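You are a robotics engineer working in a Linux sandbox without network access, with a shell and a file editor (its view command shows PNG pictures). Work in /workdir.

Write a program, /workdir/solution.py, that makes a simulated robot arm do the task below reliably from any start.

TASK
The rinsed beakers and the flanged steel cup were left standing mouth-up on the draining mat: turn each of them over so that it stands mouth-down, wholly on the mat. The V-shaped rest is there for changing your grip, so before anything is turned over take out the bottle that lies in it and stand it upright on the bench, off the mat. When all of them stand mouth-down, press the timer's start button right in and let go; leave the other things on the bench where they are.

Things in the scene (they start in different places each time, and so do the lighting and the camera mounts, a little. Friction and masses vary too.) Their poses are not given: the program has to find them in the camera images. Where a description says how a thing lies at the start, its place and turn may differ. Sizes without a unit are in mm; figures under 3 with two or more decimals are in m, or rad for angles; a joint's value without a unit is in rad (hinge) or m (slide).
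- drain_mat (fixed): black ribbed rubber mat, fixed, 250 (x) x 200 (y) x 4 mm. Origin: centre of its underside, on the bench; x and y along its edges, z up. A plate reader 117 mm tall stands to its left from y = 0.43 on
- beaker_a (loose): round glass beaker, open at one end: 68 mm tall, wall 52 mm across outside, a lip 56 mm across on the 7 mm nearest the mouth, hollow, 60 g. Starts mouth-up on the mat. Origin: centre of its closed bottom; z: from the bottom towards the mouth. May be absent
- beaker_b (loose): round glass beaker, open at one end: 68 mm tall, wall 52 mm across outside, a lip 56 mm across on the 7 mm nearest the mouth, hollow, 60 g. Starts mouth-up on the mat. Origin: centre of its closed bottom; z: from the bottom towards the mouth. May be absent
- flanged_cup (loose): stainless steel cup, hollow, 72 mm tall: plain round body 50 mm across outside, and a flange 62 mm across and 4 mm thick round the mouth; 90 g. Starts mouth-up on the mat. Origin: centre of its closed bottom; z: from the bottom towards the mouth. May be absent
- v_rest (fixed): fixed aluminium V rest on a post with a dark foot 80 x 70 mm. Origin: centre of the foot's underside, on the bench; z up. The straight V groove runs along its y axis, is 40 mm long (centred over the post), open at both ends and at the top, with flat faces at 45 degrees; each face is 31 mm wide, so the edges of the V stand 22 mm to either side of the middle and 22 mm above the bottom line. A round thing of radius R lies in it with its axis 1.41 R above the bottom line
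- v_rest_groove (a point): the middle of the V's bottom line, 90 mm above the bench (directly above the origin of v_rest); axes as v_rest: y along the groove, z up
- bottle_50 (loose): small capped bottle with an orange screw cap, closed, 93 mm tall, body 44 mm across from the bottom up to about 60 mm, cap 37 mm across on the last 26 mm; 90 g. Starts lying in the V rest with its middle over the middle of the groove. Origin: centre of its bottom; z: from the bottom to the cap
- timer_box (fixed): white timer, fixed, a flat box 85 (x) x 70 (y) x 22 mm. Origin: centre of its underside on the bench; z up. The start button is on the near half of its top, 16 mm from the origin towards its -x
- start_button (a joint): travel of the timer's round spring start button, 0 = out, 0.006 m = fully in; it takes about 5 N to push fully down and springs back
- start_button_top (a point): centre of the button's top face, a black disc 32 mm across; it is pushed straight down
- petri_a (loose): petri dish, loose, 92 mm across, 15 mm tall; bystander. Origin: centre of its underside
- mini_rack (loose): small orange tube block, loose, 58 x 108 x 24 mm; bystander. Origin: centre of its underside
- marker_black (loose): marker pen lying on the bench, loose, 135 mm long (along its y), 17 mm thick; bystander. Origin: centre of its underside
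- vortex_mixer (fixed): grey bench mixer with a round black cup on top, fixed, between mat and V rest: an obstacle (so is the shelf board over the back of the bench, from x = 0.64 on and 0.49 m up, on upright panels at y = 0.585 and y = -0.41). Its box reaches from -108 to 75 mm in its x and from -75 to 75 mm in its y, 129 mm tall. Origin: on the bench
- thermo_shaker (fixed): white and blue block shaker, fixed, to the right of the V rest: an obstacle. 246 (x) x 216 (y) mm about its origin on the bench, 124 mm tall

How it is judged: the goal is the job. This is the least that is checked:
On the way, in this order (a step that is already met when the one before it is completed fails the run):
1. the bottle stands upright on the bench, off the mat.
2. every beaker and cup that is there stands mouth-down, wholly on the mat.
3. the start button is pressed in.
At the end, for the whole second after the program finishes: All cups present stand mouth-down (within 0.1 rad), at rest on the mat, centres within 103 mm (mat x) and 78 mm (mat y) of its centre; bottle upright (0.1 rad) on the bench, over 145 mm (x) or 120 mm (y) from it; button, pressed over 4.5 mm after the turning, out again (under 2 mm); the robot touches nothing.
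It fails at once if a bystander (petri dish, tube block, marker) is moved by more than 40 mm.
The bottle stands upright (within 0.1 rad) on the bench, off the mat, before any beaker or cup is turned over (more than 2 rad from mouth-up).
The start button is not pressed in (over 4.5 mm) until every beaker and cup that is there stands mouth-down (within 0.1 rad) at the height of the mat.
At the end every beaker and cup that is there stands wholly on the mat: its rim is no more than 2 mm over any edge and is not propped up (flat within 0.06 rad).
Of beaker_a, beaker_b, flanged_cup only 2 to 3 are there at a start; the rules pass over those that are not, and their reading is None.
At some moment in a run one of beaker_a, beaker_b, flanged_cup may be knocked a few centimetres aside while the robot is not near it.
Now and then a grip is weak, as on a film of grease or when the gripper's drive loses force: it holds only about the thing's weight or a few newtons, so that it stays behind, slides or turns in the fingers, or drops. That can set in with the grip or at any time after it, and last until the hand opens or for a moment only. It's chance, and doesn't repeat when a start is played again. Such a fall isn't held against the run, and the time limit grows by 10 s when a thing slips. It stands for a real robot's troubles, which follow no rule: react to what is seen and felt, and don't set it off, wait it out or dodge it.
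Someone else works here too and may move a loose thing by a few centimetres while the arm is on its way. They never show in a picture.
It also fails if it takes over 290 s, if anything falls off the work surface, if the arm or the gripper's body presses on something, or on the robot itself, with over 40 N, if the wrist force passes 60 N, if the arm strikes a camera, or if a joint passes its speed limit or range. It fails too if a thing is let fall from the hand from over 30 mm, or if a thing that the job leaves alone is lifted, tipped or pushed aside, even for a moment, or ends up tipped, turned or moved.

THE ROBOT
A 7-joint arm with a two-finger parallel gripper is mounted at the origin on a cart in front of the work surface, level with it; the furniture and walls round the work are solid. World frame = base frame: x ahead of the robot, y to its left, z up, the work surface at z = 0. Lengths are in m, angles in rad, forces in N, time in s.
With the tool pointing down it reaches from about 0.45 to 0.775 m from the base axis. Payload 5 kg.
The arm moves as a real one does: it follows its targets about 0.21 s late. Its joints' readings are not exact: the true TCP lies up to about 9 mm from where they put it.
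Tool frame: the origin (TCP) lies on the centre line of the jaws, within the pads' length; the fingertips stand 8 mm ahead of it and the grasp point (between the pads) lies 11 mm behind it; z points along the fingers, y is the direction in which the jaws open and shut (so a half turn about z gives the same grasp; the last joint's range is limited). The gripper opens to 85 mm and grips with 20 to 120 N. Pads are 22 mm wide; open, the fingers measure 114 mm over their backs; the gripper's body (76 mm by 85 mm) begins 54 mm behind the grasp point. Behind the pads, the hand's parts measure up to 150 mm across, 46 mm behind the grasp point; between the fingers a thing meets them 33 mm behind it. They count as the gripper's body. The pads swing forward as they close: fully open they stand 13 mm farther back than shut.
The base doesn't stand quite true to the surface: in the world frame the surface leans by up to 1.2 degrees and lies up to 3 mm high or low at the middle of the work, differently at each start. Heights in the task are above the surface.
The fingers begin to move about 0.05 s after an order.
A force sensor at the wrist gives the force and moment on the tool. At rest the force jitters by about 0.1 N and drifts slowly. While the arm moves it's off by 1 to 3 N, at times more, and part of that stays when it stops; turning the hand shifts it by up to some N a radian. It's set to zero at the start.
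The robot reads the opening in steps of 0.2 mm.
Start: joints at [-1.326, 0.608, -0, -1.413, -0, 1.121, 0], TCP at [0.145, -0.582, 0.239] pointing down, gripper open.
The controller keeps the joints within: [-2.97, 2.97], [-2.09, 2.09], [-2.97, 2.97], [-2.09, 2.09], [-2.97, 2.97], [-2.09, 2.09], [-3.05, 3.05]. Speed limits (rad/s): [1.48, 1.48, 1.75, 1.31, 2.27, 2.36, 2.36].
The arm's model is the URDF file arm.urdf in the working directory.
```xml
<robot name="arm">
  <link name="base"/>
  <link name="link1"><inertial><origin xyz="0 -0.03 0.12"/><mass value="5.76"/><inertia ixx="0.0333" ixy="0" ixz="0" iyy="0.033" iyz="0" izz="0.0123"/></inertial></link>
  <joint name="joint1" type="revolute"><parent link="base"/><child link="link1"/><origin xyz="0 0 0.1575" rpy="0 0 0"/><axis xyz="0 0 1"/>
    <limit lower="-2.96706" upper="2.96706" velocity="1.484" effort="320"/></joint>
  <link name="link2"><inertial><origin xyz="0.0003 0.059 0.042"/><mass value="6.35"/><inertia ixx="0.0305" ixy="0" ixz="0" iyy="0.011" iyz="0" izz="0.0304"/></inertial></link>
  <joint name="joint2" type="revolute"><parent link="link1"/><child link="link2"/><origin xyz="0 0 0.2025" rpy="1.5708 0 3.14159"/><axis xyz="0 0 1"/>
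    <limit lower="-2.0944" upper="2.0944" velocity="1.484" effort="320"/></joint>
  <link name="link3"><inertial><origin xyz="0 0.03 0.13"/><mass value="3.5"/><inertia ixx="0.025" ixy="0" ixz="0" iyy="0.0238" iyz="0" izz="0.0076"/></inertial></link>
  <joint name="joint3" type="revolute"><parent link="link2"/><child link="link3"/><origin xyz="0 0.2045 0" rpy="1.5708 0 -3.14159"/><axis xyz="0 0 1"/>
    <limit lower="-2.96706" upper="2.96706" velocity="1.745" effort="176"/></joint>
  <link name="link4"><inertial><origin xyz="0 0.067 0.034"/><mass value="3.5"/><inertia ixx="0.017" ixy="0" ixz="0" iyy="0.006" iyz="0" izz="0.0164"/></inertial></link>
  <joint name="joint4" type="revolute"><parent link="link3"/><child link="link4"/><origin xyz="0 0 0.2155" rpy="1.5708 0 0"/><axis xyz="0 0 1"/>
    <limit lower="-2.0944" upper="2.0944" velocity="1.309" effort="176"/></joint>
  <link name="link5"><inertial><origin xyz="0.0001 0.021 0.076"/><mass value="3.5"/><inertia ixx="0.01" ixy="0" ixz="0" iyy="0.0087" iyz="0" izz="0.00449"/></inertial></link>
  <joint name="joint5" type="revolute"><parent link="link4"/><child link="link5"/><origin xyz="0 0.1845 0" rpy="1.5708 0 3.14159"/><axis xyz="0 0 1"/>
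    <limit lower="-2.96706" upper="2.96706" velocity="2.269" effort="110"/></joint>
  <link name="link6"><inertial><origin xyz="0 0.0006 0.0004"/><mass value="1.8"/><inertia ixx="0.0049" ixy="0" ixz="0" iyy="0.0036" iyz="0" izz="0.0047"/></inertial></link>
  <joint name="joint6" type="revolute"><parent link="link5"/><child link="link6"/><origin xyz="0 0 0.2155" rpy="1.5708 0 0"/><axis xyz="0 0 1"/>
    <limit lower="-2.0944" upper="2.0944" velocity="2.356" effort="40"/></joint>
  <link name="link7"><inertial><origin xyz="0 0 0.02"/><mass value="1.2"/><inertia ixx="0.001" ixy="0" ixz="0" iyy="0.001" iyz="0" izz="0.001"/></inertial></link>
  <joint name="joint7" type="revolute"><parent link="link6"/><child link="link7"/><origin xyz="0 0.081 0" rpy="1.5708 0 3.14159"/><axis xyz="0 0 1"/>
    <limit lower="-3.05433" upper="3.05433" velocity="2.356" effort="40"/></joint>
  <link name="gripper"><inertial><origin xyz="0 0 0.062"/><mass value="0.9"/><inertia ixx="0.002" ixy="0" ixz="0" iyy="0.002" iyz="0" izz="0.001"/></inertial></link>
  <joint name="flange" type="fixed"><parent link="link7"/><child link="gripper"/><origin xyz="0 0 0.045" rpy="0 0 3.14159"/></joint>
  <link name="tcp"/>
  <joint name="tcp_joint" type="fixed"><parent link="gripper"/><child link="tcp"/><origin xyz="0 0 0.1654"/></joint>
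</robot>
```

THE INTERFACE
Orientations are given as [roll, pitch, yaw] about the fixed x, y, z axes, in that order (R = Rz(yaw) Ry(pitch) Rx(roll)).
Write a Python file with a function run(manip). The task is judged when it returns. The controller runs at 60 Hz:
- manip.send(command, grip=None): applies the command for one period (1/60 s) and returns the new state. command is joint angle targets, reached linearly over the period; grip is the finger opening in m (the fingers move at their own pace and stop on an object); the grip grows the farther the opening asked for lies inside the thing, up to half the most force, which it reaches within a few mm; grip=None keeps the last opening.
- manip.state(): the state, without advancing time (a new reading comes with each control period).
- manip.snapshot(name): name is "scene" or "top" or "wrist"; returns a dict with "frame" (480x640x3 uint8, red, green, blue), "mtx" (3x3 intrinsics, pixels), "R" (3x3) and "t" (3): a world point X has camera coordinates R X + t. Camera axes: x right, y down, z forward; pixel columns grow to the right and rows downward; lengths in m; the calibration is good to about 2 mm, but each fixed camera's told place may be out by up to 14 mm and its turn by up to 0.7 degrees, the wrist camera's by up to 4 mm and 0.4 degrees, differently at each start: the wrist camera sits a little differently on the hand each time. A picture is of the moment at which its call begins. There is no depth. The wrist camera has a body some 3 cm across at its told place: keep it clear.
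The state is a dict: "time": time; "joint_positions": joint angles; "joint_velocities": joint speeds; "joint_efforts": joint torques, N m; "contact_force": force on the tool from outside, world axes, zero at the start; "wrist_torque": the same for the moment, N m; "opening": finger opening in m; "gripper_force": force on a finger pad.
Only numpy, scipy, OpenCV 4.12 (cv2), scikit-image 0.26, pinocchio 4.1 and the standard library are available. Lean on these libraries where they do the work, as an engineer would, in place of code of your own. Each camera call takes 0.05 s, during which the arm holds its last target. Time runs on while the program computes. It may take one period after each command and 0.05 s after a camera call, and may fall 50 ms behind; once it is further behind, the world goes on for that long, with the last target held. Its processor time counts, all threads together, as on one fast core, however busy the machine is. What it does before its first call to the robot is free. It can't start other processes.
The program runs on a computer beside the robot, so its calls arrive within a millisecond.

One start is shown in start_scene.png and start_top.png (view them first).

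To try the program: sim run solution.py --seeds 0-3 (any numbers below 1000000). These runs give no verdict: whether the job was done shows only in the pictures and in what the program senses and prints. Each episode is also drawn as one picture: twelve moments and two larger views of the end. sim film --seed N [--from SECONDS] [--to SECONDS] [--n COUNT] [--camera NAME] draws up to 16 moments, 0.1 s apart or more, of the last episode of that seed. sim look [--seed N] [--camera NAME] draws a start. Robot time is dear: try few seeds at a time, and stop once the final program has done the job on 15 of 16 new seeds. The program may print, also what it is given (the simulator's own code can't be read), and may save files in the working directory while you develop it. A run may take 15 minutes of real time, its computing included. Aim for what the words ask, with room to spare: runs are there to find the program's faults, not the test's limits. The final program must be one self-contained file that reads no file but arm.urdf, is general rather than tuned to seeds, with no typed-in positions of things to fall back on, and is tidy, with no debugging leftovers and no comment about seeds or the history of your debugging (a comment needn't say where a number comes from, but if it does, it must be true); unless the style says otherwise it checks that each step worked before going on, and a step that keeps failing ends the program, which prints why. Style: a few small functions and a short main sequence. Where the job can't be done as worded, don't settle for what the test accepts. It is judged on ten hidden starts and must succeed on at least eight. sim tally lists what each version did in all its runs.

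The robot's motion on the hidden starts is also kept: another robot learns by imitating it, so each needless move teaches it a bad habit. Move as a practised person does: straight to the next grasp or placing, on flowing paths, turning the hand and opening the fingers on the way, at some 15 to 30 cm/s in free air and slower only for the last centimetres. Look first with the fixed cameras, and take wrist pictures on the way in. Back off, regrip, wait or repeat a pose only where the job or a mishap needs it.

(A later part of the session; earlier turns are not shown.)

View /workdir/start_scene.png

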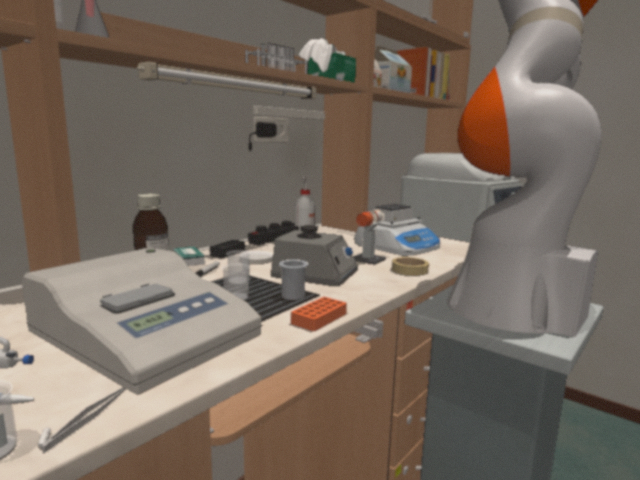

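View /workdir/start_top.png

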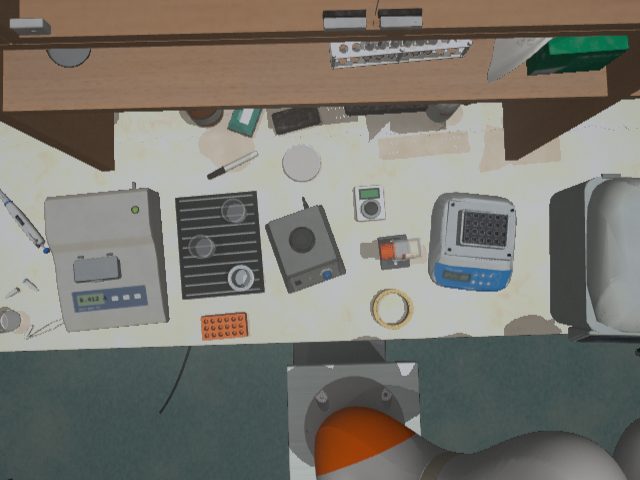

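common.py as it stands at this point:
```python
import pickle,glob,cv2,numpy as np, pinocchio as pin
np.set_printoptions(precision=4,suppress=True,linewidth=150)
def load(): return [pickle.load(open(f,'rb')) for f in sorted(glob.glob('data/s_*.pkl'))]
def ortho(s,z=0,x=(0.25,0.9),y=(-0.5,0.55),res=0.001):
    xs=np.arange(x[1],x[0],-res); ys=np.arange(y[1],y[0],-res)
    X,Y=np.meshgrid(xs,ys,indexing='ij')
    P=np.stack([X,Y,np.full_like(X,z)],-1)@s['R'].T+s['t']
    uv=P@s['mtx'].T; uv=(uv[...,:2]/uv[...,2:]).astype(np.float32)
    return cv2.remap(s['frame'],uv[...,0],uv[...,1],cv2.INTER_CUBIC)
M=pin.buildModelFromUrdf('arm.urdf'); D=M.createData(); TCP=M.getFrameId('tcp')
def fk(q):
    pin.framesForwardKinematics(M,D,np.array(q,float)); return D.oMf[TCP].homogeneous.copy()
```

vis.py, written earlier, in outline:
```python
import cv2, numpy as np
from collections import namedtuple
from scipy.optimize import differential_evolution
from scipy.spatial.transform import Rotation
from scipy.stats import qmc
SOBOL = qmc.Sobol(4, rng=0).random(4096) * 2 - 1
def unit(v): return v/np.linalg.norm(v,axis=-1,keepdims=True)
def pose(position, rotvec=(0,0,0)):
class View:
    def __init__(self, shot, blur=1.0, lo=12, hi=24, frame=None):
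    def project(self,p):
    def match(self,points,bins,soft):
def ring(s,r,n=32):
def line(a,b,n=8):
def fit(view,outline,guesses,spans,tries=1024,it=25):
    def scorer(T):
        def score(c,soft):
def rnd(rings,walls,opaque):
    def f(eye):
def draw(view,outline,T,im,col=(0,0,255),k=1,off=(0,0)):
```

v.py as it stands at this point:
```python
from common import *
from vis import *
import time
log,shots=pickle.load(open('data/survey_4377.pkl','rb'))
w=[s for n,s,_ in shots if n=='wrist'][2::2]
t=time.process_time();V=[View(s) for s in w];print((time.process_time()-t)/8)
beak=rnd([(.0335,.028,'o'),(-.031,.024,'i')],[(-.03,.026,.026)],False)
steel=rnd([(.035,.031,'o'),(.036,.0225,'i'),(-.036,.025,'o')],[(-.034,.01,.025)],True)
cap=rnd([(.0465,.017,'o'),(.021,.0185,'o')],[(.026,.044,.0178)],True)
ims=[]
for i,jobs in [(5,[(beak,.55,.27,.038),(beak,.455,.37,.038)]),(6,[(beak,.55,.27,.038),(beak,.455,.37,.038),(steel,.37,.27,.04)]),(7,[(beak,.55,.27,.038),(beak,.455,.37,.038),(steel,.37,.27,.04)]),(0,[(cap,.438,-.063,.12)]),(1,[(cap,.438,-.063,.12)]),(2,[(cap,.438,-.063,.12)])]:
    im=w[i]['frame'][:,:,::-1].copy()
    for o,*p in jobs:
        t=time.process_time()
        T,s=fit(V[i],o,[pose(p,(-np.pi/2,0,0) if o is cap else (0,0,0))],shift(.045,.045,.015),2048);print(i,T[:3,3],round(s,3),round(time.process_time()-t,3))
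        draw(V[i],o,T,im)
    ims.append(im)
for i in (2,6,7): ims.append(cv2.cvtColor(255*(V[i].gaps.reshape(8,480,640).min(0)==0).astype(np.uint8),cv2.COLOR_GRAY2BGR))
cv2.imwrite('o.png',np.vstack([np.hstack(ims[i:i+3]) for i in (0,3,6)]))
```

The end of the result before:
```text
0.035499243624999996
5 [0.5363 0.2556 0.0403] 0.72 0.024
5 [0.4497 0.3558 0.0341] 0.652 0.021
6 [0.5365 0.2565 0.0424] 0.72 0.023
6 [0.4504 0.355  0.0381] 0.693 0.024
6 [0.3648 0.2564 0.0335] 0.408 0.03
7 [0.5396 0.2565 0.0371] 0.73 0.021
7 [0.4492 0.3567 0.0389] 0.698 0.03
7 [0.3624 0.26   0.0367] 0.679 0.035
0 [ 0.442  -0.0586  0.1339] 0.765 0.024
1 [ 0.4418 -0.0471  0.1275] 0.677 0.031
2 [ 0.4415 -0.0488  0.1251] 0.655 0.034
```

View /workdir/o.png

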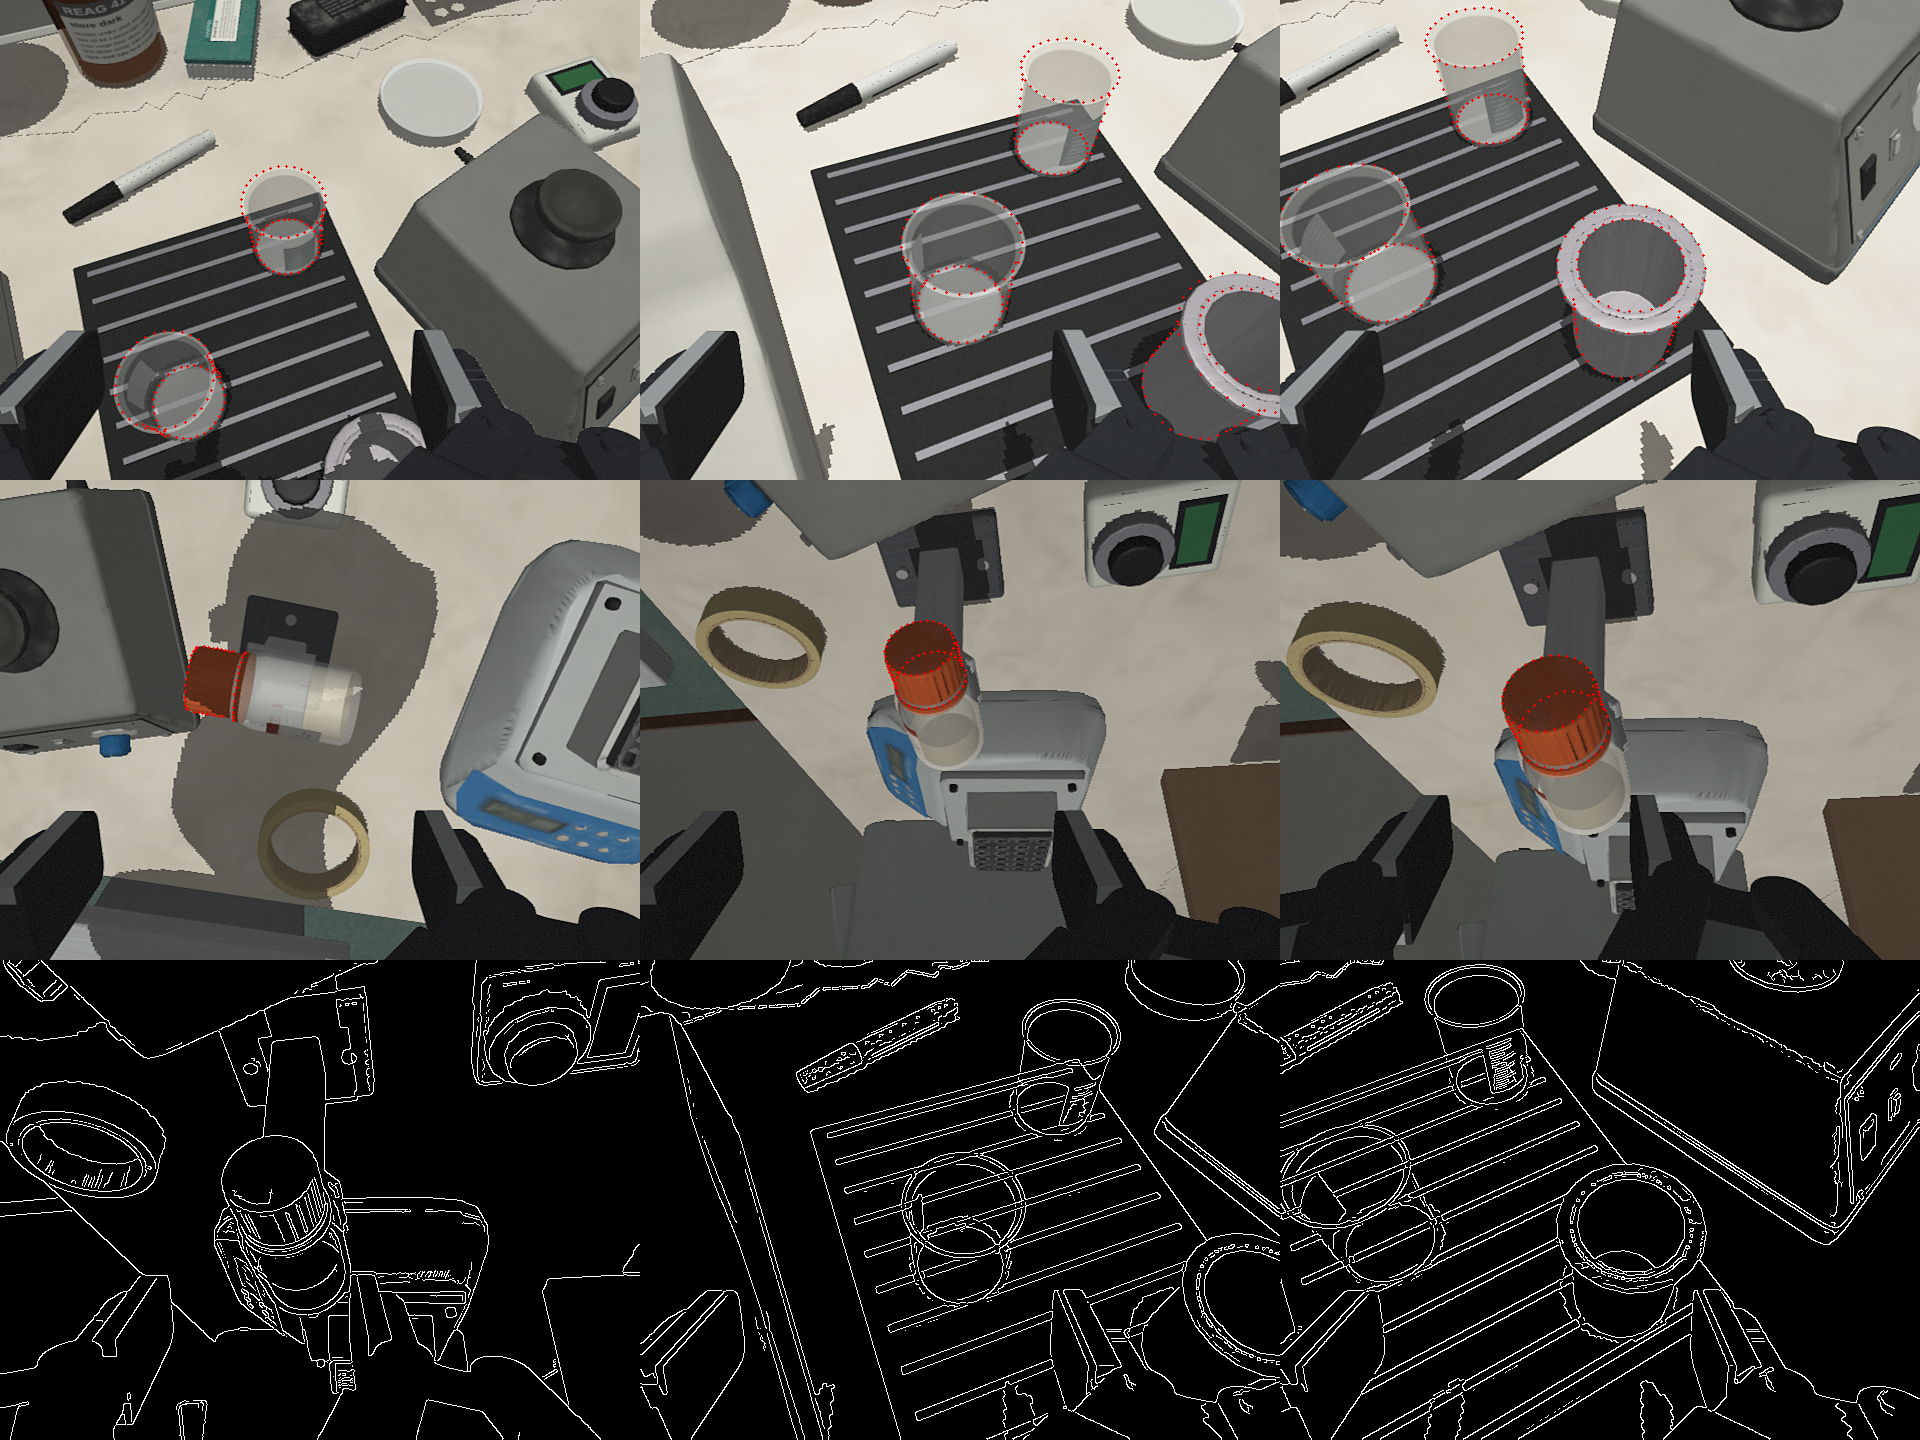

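```bash
cd /workdir; cat > v.py <<'E'
from common import *
from vis import *
S=load()
V=[View(d['wrist']) for d in S]; T0=fk(S[0]['state']['joint_positions'])
def pads(a,b,g=.0427,tip=-.0053,w=.011):
    o=[]
    for s in (-1,1):
        o+=[line((w,s*a,tip),(w,s*a,tip-.033),12),line((w,s*b,tip),(w,s*b,tip-.01),4),line((w,s*g,tip),(w,s*b,tip),6),line((w*.9,s*g,tip),(-w*.9,s*g,tip)),line((-w,s*g,tip),(-w,s*g,tip-.025))]
    o=np.vstack(o); return lambda e:o
for a,b in [(.0437,.0502),(.0440,.0502),(.0443,.0502),(.044,.0498),(.044,.0506)]:
    r=[fit(v,pads(a,b),[T0],shift(.006,.006,.006)) for v in V]
    d=np.array([(np.linalg.inv(T0)@T)[:3,3] for T,s in r])*1e3
    print(a,b,np.mean([s for T,s in r]).round(3),np.min([s for T,s in r]).round(3),d.mean(0),d.std(0))
r=[fit(v,pads(.044,.0502),[T0],shift(.006,.006,.006)) for v in V]
print(np.array([(np.linalg.inv(T0)@T)[:3,3] for T,s in r])*1e3)
ims=[]
for i in range(4):
    im=cv2.resize(V[i].frame[300:480,0:520,::-1],None,fx=3,fy=3); draw(V[i],pads(.044,.0502),r[i][0],im,k=3,off=(0,300)); ims.append(im)
cv2.imwrite('o.png',np.vstack(ims[:3]))
E
OMP_NUM_THREADS=1 python v.py
```

View /workdir/o.png

```text
0.0437 0.0502 0.593 0.555 [-0.4913 -0.1245 -2.5289] [1.7004 1.555  1.7406]
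0.044 0.0502 0.651 0.621 [-0.7762 -0.1517 -2.2301] [1.6454 1.5259 1.7223]
0.0443 0.0502 0.675 0.647 [-1.1212 -0.2322 -2.8502] [1.6439 1.5284 2.1686]
0.044 0.0498 0.661 0.627 [-0.7814 -0.1494 -3.0412] [1.6481 1.5225 1.9554]
0.044 0.0506 0.647 0.616 [-0.7672 -0.1494 -2.6019] [1.6516 1.523  1.6655]
[[-3.0217  0.5133 -0.3203]
 [-1.8399 -2.539  -2.2335]
 [-2.3306  1.4938 -5.0944]
 [ 0.079   0.2957 -2.3942]
 [ 0.4095  0.1907  1.5981]
 [ 2.6582  1.0105  1.5223]
 [-0.2697  1.3648 -3.2025]
 [-0.3799 -0.9898 -1.3123]
 [-1.0571 -1.4002 -1.7022]
 [-0.2391  1.6917 -5.136 ]
 [-3.3368  1.0999 -3.0598]
 [-2.5451 -2.2901 -2.7821]
 [ 1.1707 -0.2264 -2.9628]
 [-0.3023  1.9748 -2.6169]
 [-1.868   1.0452 -1.339 ]
 [ 0.5566 -3.4872 -2.7454]
 [-2.1728 -0.6658 -2.6287]
 [ 2.3592 -0.6483 -3.376 ]
 [-2.2883  0.6227 -3.8094]
 [-1.1052 -2.0896 -1.007 ]]
```

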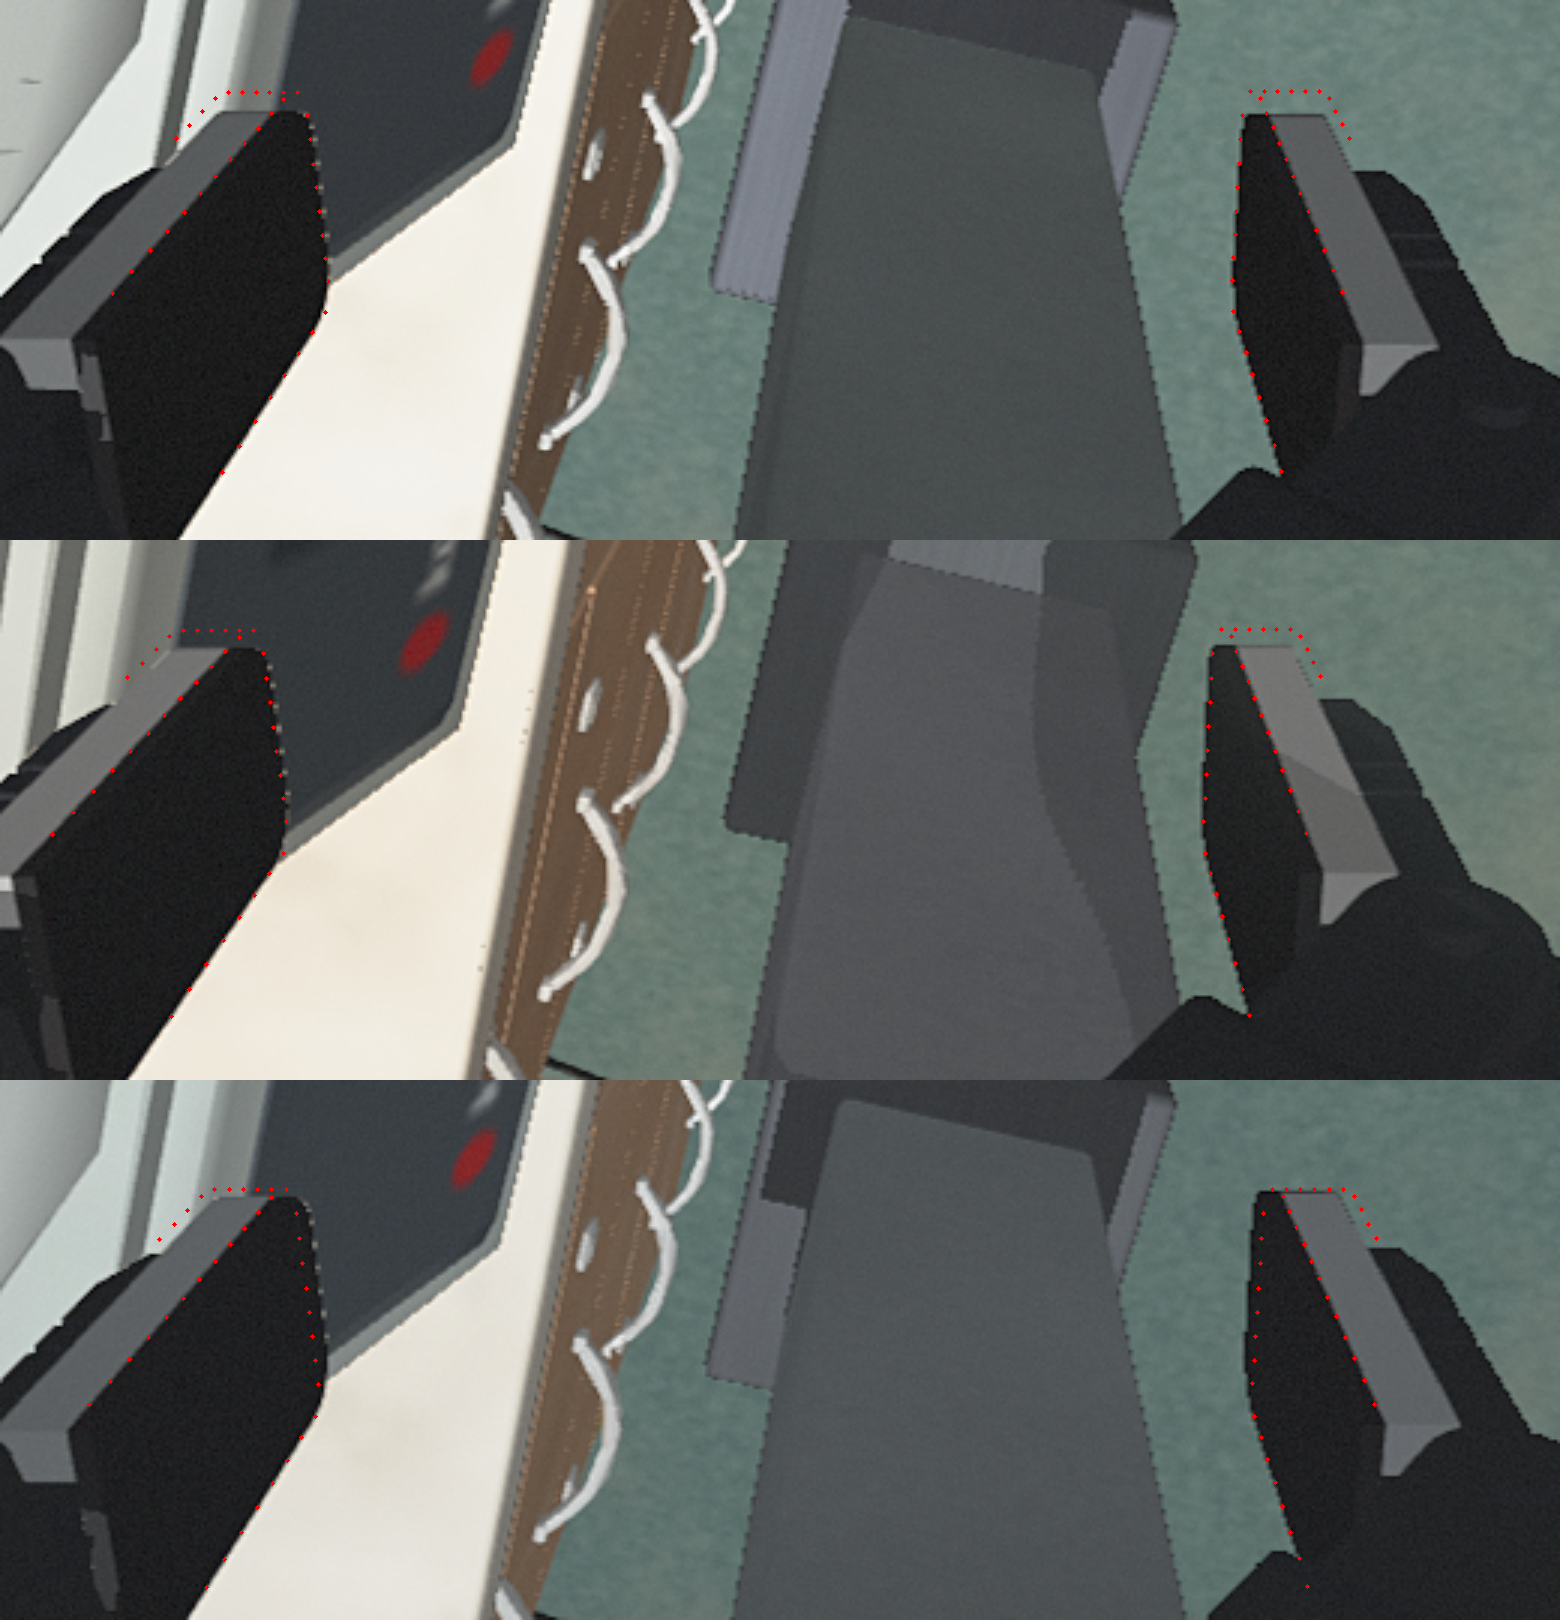

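```bash
cd /workdir; cat > v.py <<'E'
from common import *
from vis import *
from scipy.optimize import minimize
S=load()
V=[View(d['wrist']) for d in S]; T0=fk(S[0]['state']['joint_positions'])
def pads(p):
    g,a,b,w,w2,tip,da=p*1e-3
    o=[]
    for s in (-1,1):
        o+=[line((w,s*a,tip),(w,s*(a+da),tip-.033),12),line((w,s*b,tip),(w,s*(b+da),tip-.008),4),line((w,s*g,tip),(w,s*b,tip),8),line((w,s*g,tip),(-w2,s*g,tip)),line((-w2,s*g,tip),(-w2,s*(g+da),tip-.025))]
    o=np.vstack(o); return lambda e:o
def sc(v,o,T):
    p,t=o[:,:3]@T[:3,:3].T+T[:3,3],o[:,3:]@T[:3,:3].T
    d=v.project(p+1e-3*t)-v.project(p); bins=np.round(np.arctan2(d[:,1],d[:,0])*BINS/np.pi)%BINS
    return v.match(p[None],bins,1.5)[0]
p=np.array([42.7,44.2,49.6,10,11.5,-7.5,0])
for it in range(8):
    r=[fit(v,pads(p),[T0],shift(.006,.006,.006),it=40) for v in V]
    d=np.array([(np.linalg.inv(T0)@T)[:3,3] for T,s in r])
    print(p,np.mean([s for T,s in r]).round(3),np.min([s for T,s in r]).round(3),d.mean(0)*1e3,d.std(0)*1e3)
    Ts=[T0@pose(x) for x in d-d.mean(0)]
    p=minimize(lambda p:-np.mean([sc(v,pads(p)(0),T) for v,T in zip(V,Ts)]),p,method='Nelder-Mead',options=dict(initial_simplex=np.vstack([p,p+.5*np.eye(7)]),maxfev=400)).x
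print(d*1e3)
ims=[]
for i in range(4):
    im=cv2.resize(V[i].frame[300:480,0:520,::-1],None,fx=3,fy=3); draw(V[i],pads(p),r[i][0],im,k=3,off=(0,300)); ims.append(im)
cv2.imwrite('o.png',np.vstack(ims[:2]))
E
OMP_NUM_THREADS=1 python v.py
```

View /workdir/o.png

```text
[42.7 44.2 49.6 10.  11.5 -7.5  0. ] 0.688 0.668 [-0.1554 -0.2129 -2.3188] [1.6478 1.5431 1.8245]
[42.2543 44.6286 49.9877  8.7102 11.0542 -7.5603 -0.0411] 0.727 0.694 [ 0.5061 -0.2183 -1.0402] [1.6347 1.5288 1.6885]
[ 41.7435  43.9893  48.997   10.1528  10.3153 -10.4623   0.0343] 0.76 0.704 [ 0.087  -0.0628 -0.2961] [1.6217 1.5111 1.7379]
[ 41.5659  43.8109  48.7739  10.486    9.983  -11.2404   0.0446] 0.765 0.716 [ 0.0229 -0.0043 -0.1354] [1.628  1.5052 1.7022]
[ 41.5319  43.801   48.7536  10.5184   9.9639 -11.3943   0.0529] 0.766 0.716 [ 0.0094 -0.004   0.0539] [1.6258 1.507  1.6839]
[ 41.5277  43.7943  48.7442  10.5302   9.9698 -11.3449   0.0654] 0.767 0.723 [ 0.0012 -0.0032 -0.0933] [1.6211 1.5064 1.6882]
[ 41.5261  43.799   48.7059  10.5298   9.9916 -11.435    0.066 ] 0.767 0.727 [ 0.0077 -0.0024  0.0466] [1.623  1.5052 1.6809]
[ 41.5381  43.8102  48.7346  10.5223   9.9938 -11.3583   0.0615] 0.767 0.727 [-0.0042 -0.0067 -0.0542] [1.626  1.5052 1.6883]
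[[-2.2439  0.6385  1.1594]
 [-1.0588 -2.3979 -0.501 ]
 [-1.5231  1.5994 -0.7917]
 [ 0.894   0.4352 -0.4768]
 [ 1.1597  0.3654  3.8685]
 [ 3.3634  1.1408  2.1294]
 [ 0.4638  1.4835 -1.8777]
 [ 0.3835 -0.8752 -0.507 ]
 [-0.2027 -1.2414 -0.565 ]
 [ 0.544   1.7928  0.2322]
 [-2.534   1.244   2.2939]
 [-1.7887 -2.1702  3.1425]
 [ 1.9374 -0.0615 -1.4272]
 [ 0.5056  2.1336 -0.8418]
 [-1.1408  1.1888  0.1824]
 [ 1.2937 -3.2481 -1.7641]
 [-1.4109 -0.5013 -1.5682]
 [ 3.0446 -0.5582 -1.9677]
 [-1.5223  0.7337 -1.8964]
 [-0.2476 -1.8368  0.0932]]
```

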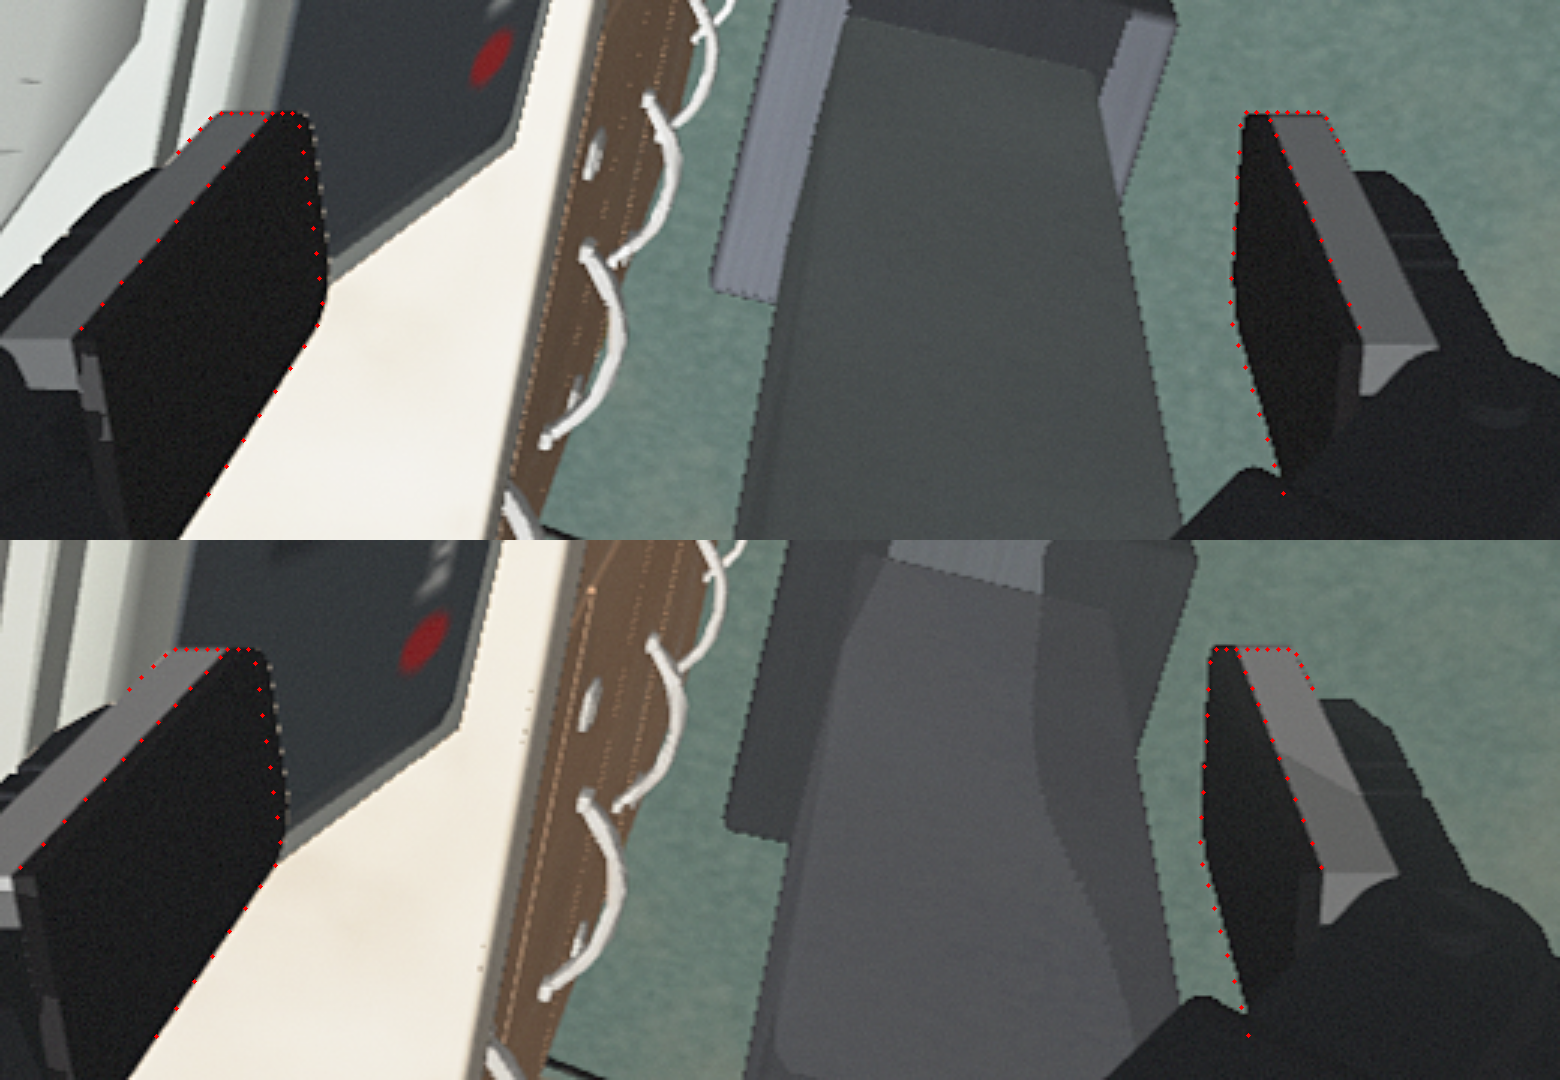

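```bash
cd /workdir; cat > v.py <<'E'
from common import *
from vis import *
from scipy.optimize import minimize
def sc(v,o,T):
    o=o((v.eye-T[:3,3])@T[:3,:3])
    p,t=o[:,:3]@T[:3,:3].T+T[:3,3],o[:,3:]@T[:3,:3].T
    d=v.project(p+1e-3*t)-v.project(p); bins=np.round(np.arctan2(d[:,1],d[:,0])*BINS/np.pi)%BINS
    return v.match(p[None],bins,1.5)[0]
def rect(a,b,z,n=8): 
    c=[(a,b,z),(-a,b,z),(-a,-b,z),(a,-b,z)]
    return np.vstack([line(c[i-1],c[i],n) for i in range(4)])
def views(f):
    log,shots=pickle.load(open(f,'rb'))
    return [View(s) for s in [s for n,s,_ in shots if n=='wrist'][2::2]],shots[0][1]
A,ta=views('data/survey_4377.pkl');B,tb=views('data/survey_4719.pkl')
ims=[]
def calib(name,model,p,jobs,span,step=1.,tries=4096):
    p=np.array(p,float); Ts=[T for v,T in jobs]
    for it in range(5):
        r=[fit(v,model(p*1e-3),[T],span if it==0 else span*.3,tries,it=50) for (v,_),T in zip(jobs,Ts)]; Ts=[T for T,s in r]
        p=minimize(lambda p:-np.mean([sc(v,model(p*1e-3),T) for (v,_),T in zip(jobs,Ts)]),p,method='Nelder-Mead',options=dict(initial_simplex=np.vstack([p,p+step*np.eye(len(p))]),maxfev=300)).x
    print(name,p)
    for (v,_),(T,s) in zip(jobs,r):
        print('  ',T[:3,3],round(np.arctan2(T[1,0],T[0,0]),3),round(s,3))
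        im=v.frame[:,:,::-1].copy();draw(v,model(p*1e-3),T,im);ims.append(im)
yaw=lambda s,a:np.vstack([s,[0,0,0,0,0,a]])
def vm(p):
    def f(e):
        s=np.sign(e[1])
        return np.vstack([rect(.04,.035,p[0]),line((-.04,s*.035,0),(.04,s*.035,0))]+[line((x*p[1],s*p[2],p[0]),(x*p[1],s*p[2],.05)) for x in(-1,1)]+[line((-p[1],s*p[2],p[0]),(p[1],s*p[2],p[0]),4)]+[ring(p[0]+.001,p[4],8)+[x*p[3],0,0,0,0,0] for x in(-1,1)])
    return f
calib('V',vm,[6,13,13,30,4],[(A[i],pose((.44,-.05,0))) for i in(1,2,4)]+[(B[i],pose((.475,-.09,0))) for i in(1,2,4)],yaw(shift(.02,.02,.012),.1))
def mat(p):
    o=np.vstack([rect(.125,.1,.004,20)]+[line((k*p[0]+s*p[1],-p[2],.005),(k*p[0]+s*p[1],p[2],.005),4) for k in range(-5,6) for s in(-1,1)]); return lambda e:o
calib('mat',mat,[23.2,2,90],[(A[i],pose((.45,.305,0))) for i in(5,6,7)],yaw(shift(.012,.012,.01),.04),.3)
def but(p): return rnd([(p[0],.016,'o'),(p[1],p[2],'o'),(p[1],.016,'o')],[],False)
calib('button',but,[38,30,25],[(A[i],pose((.565,-.045,0))) for i in(1,2,4)],shift(.025,.025,.01))
cv2.imwrite('o.png',np.vstack([np.hstack(ims[i:i+3]) for i in (0,3,6,9)]))
def beak(p): return rnd([(.0335,.028,'o'),(p[0],p[1],'i'),(p[2],p[3],'i')],[(-.03,.026,p[4])],False)
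calib('beaker',beak,[-31,24,33.5,26,26],[(A[i],pose(c)) for i in(5,6,7) for c in[(.537,.256,.04),(.45,.356,.038)]],shift(.01,.01,.01),.5)
def steel(p): return rnd([(.035,.031,'o'),(.036,p[0],'i'),(p[1],p[2],'o')],[(-.034,.01,.025)],True)
calib('steel',steel,[22.5,-36,25],[(A[7],pose((.363,.26,.037)))]+[(B[i],pose((.56,.27,.04))) for i in (5,6,7)],shift(.03,.03,.01),.5)
E
OMP_NUM_THREADS=1 python v.py
```

View /workdir/o.png

```text
V [ 6.1957 13.0074 13.6087 28.5154  3.5002]
   [ 0.4389 -0.0613 -0.0066] -0.018 0.505
   [ 0.4414 -0.0539  0.0014] -0.013 0.519
   [ 0.4396 -0.0576  0.0007] 0.001 0.621
   [ 0.4835 -0.1057  0.0063] -0.033 0.67
   [ 0.4832 -0.1063  0.0054] -0.032 0.651
   [ 0.4829 -0.102   0.0029] -0.03 0.565
mat [23.1007  2.0858 89.9713]
   [0.4497 0.314  0.0038] 0.007 0.501
   [0.4503 0.3141 0.0042] 0.01 0.532
   [0.4488 0.3169 0.0041] 0.003 0.555
button [38.5298 28.8147 24.3841]
   [ 0.565  -0.0519 -0.0021] 0.0 0.709
   [ 0.5655 -0.0513 -0.0009] 0.0 0.678
   [ 0.5662 -0.0402 -0.0018] 0.0 0.66
beaker [-30.6961  23.9386  32.8267  26.3561  25.0853]
   [0.5358 0.2558 0.0408] 0.0 0.746
   [0.4462 0.3547 0.0415] 0.0 0.672
   [0.5354 0.2568 0.0431] 0.0 0.741
   [0.4474 0.3553 0.0415] 0.0 0.652
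   [0.5339 0.2577 0.0428] 0.0 0.752
   [0.4483 0.3566 0.0397] 0.0 0.665
steel [ 22.1394 -36.1663  25.4164]
   [0.3619 0.2605 0.0378] 0.0 0.686
   [0.5675 0.2598 0.0376] 0.0 0.79
   [0.5687 0.2598 0.0404] 0.0 0.776
   [0.5672 0.2607 0.0399] 0.0 0.53
```

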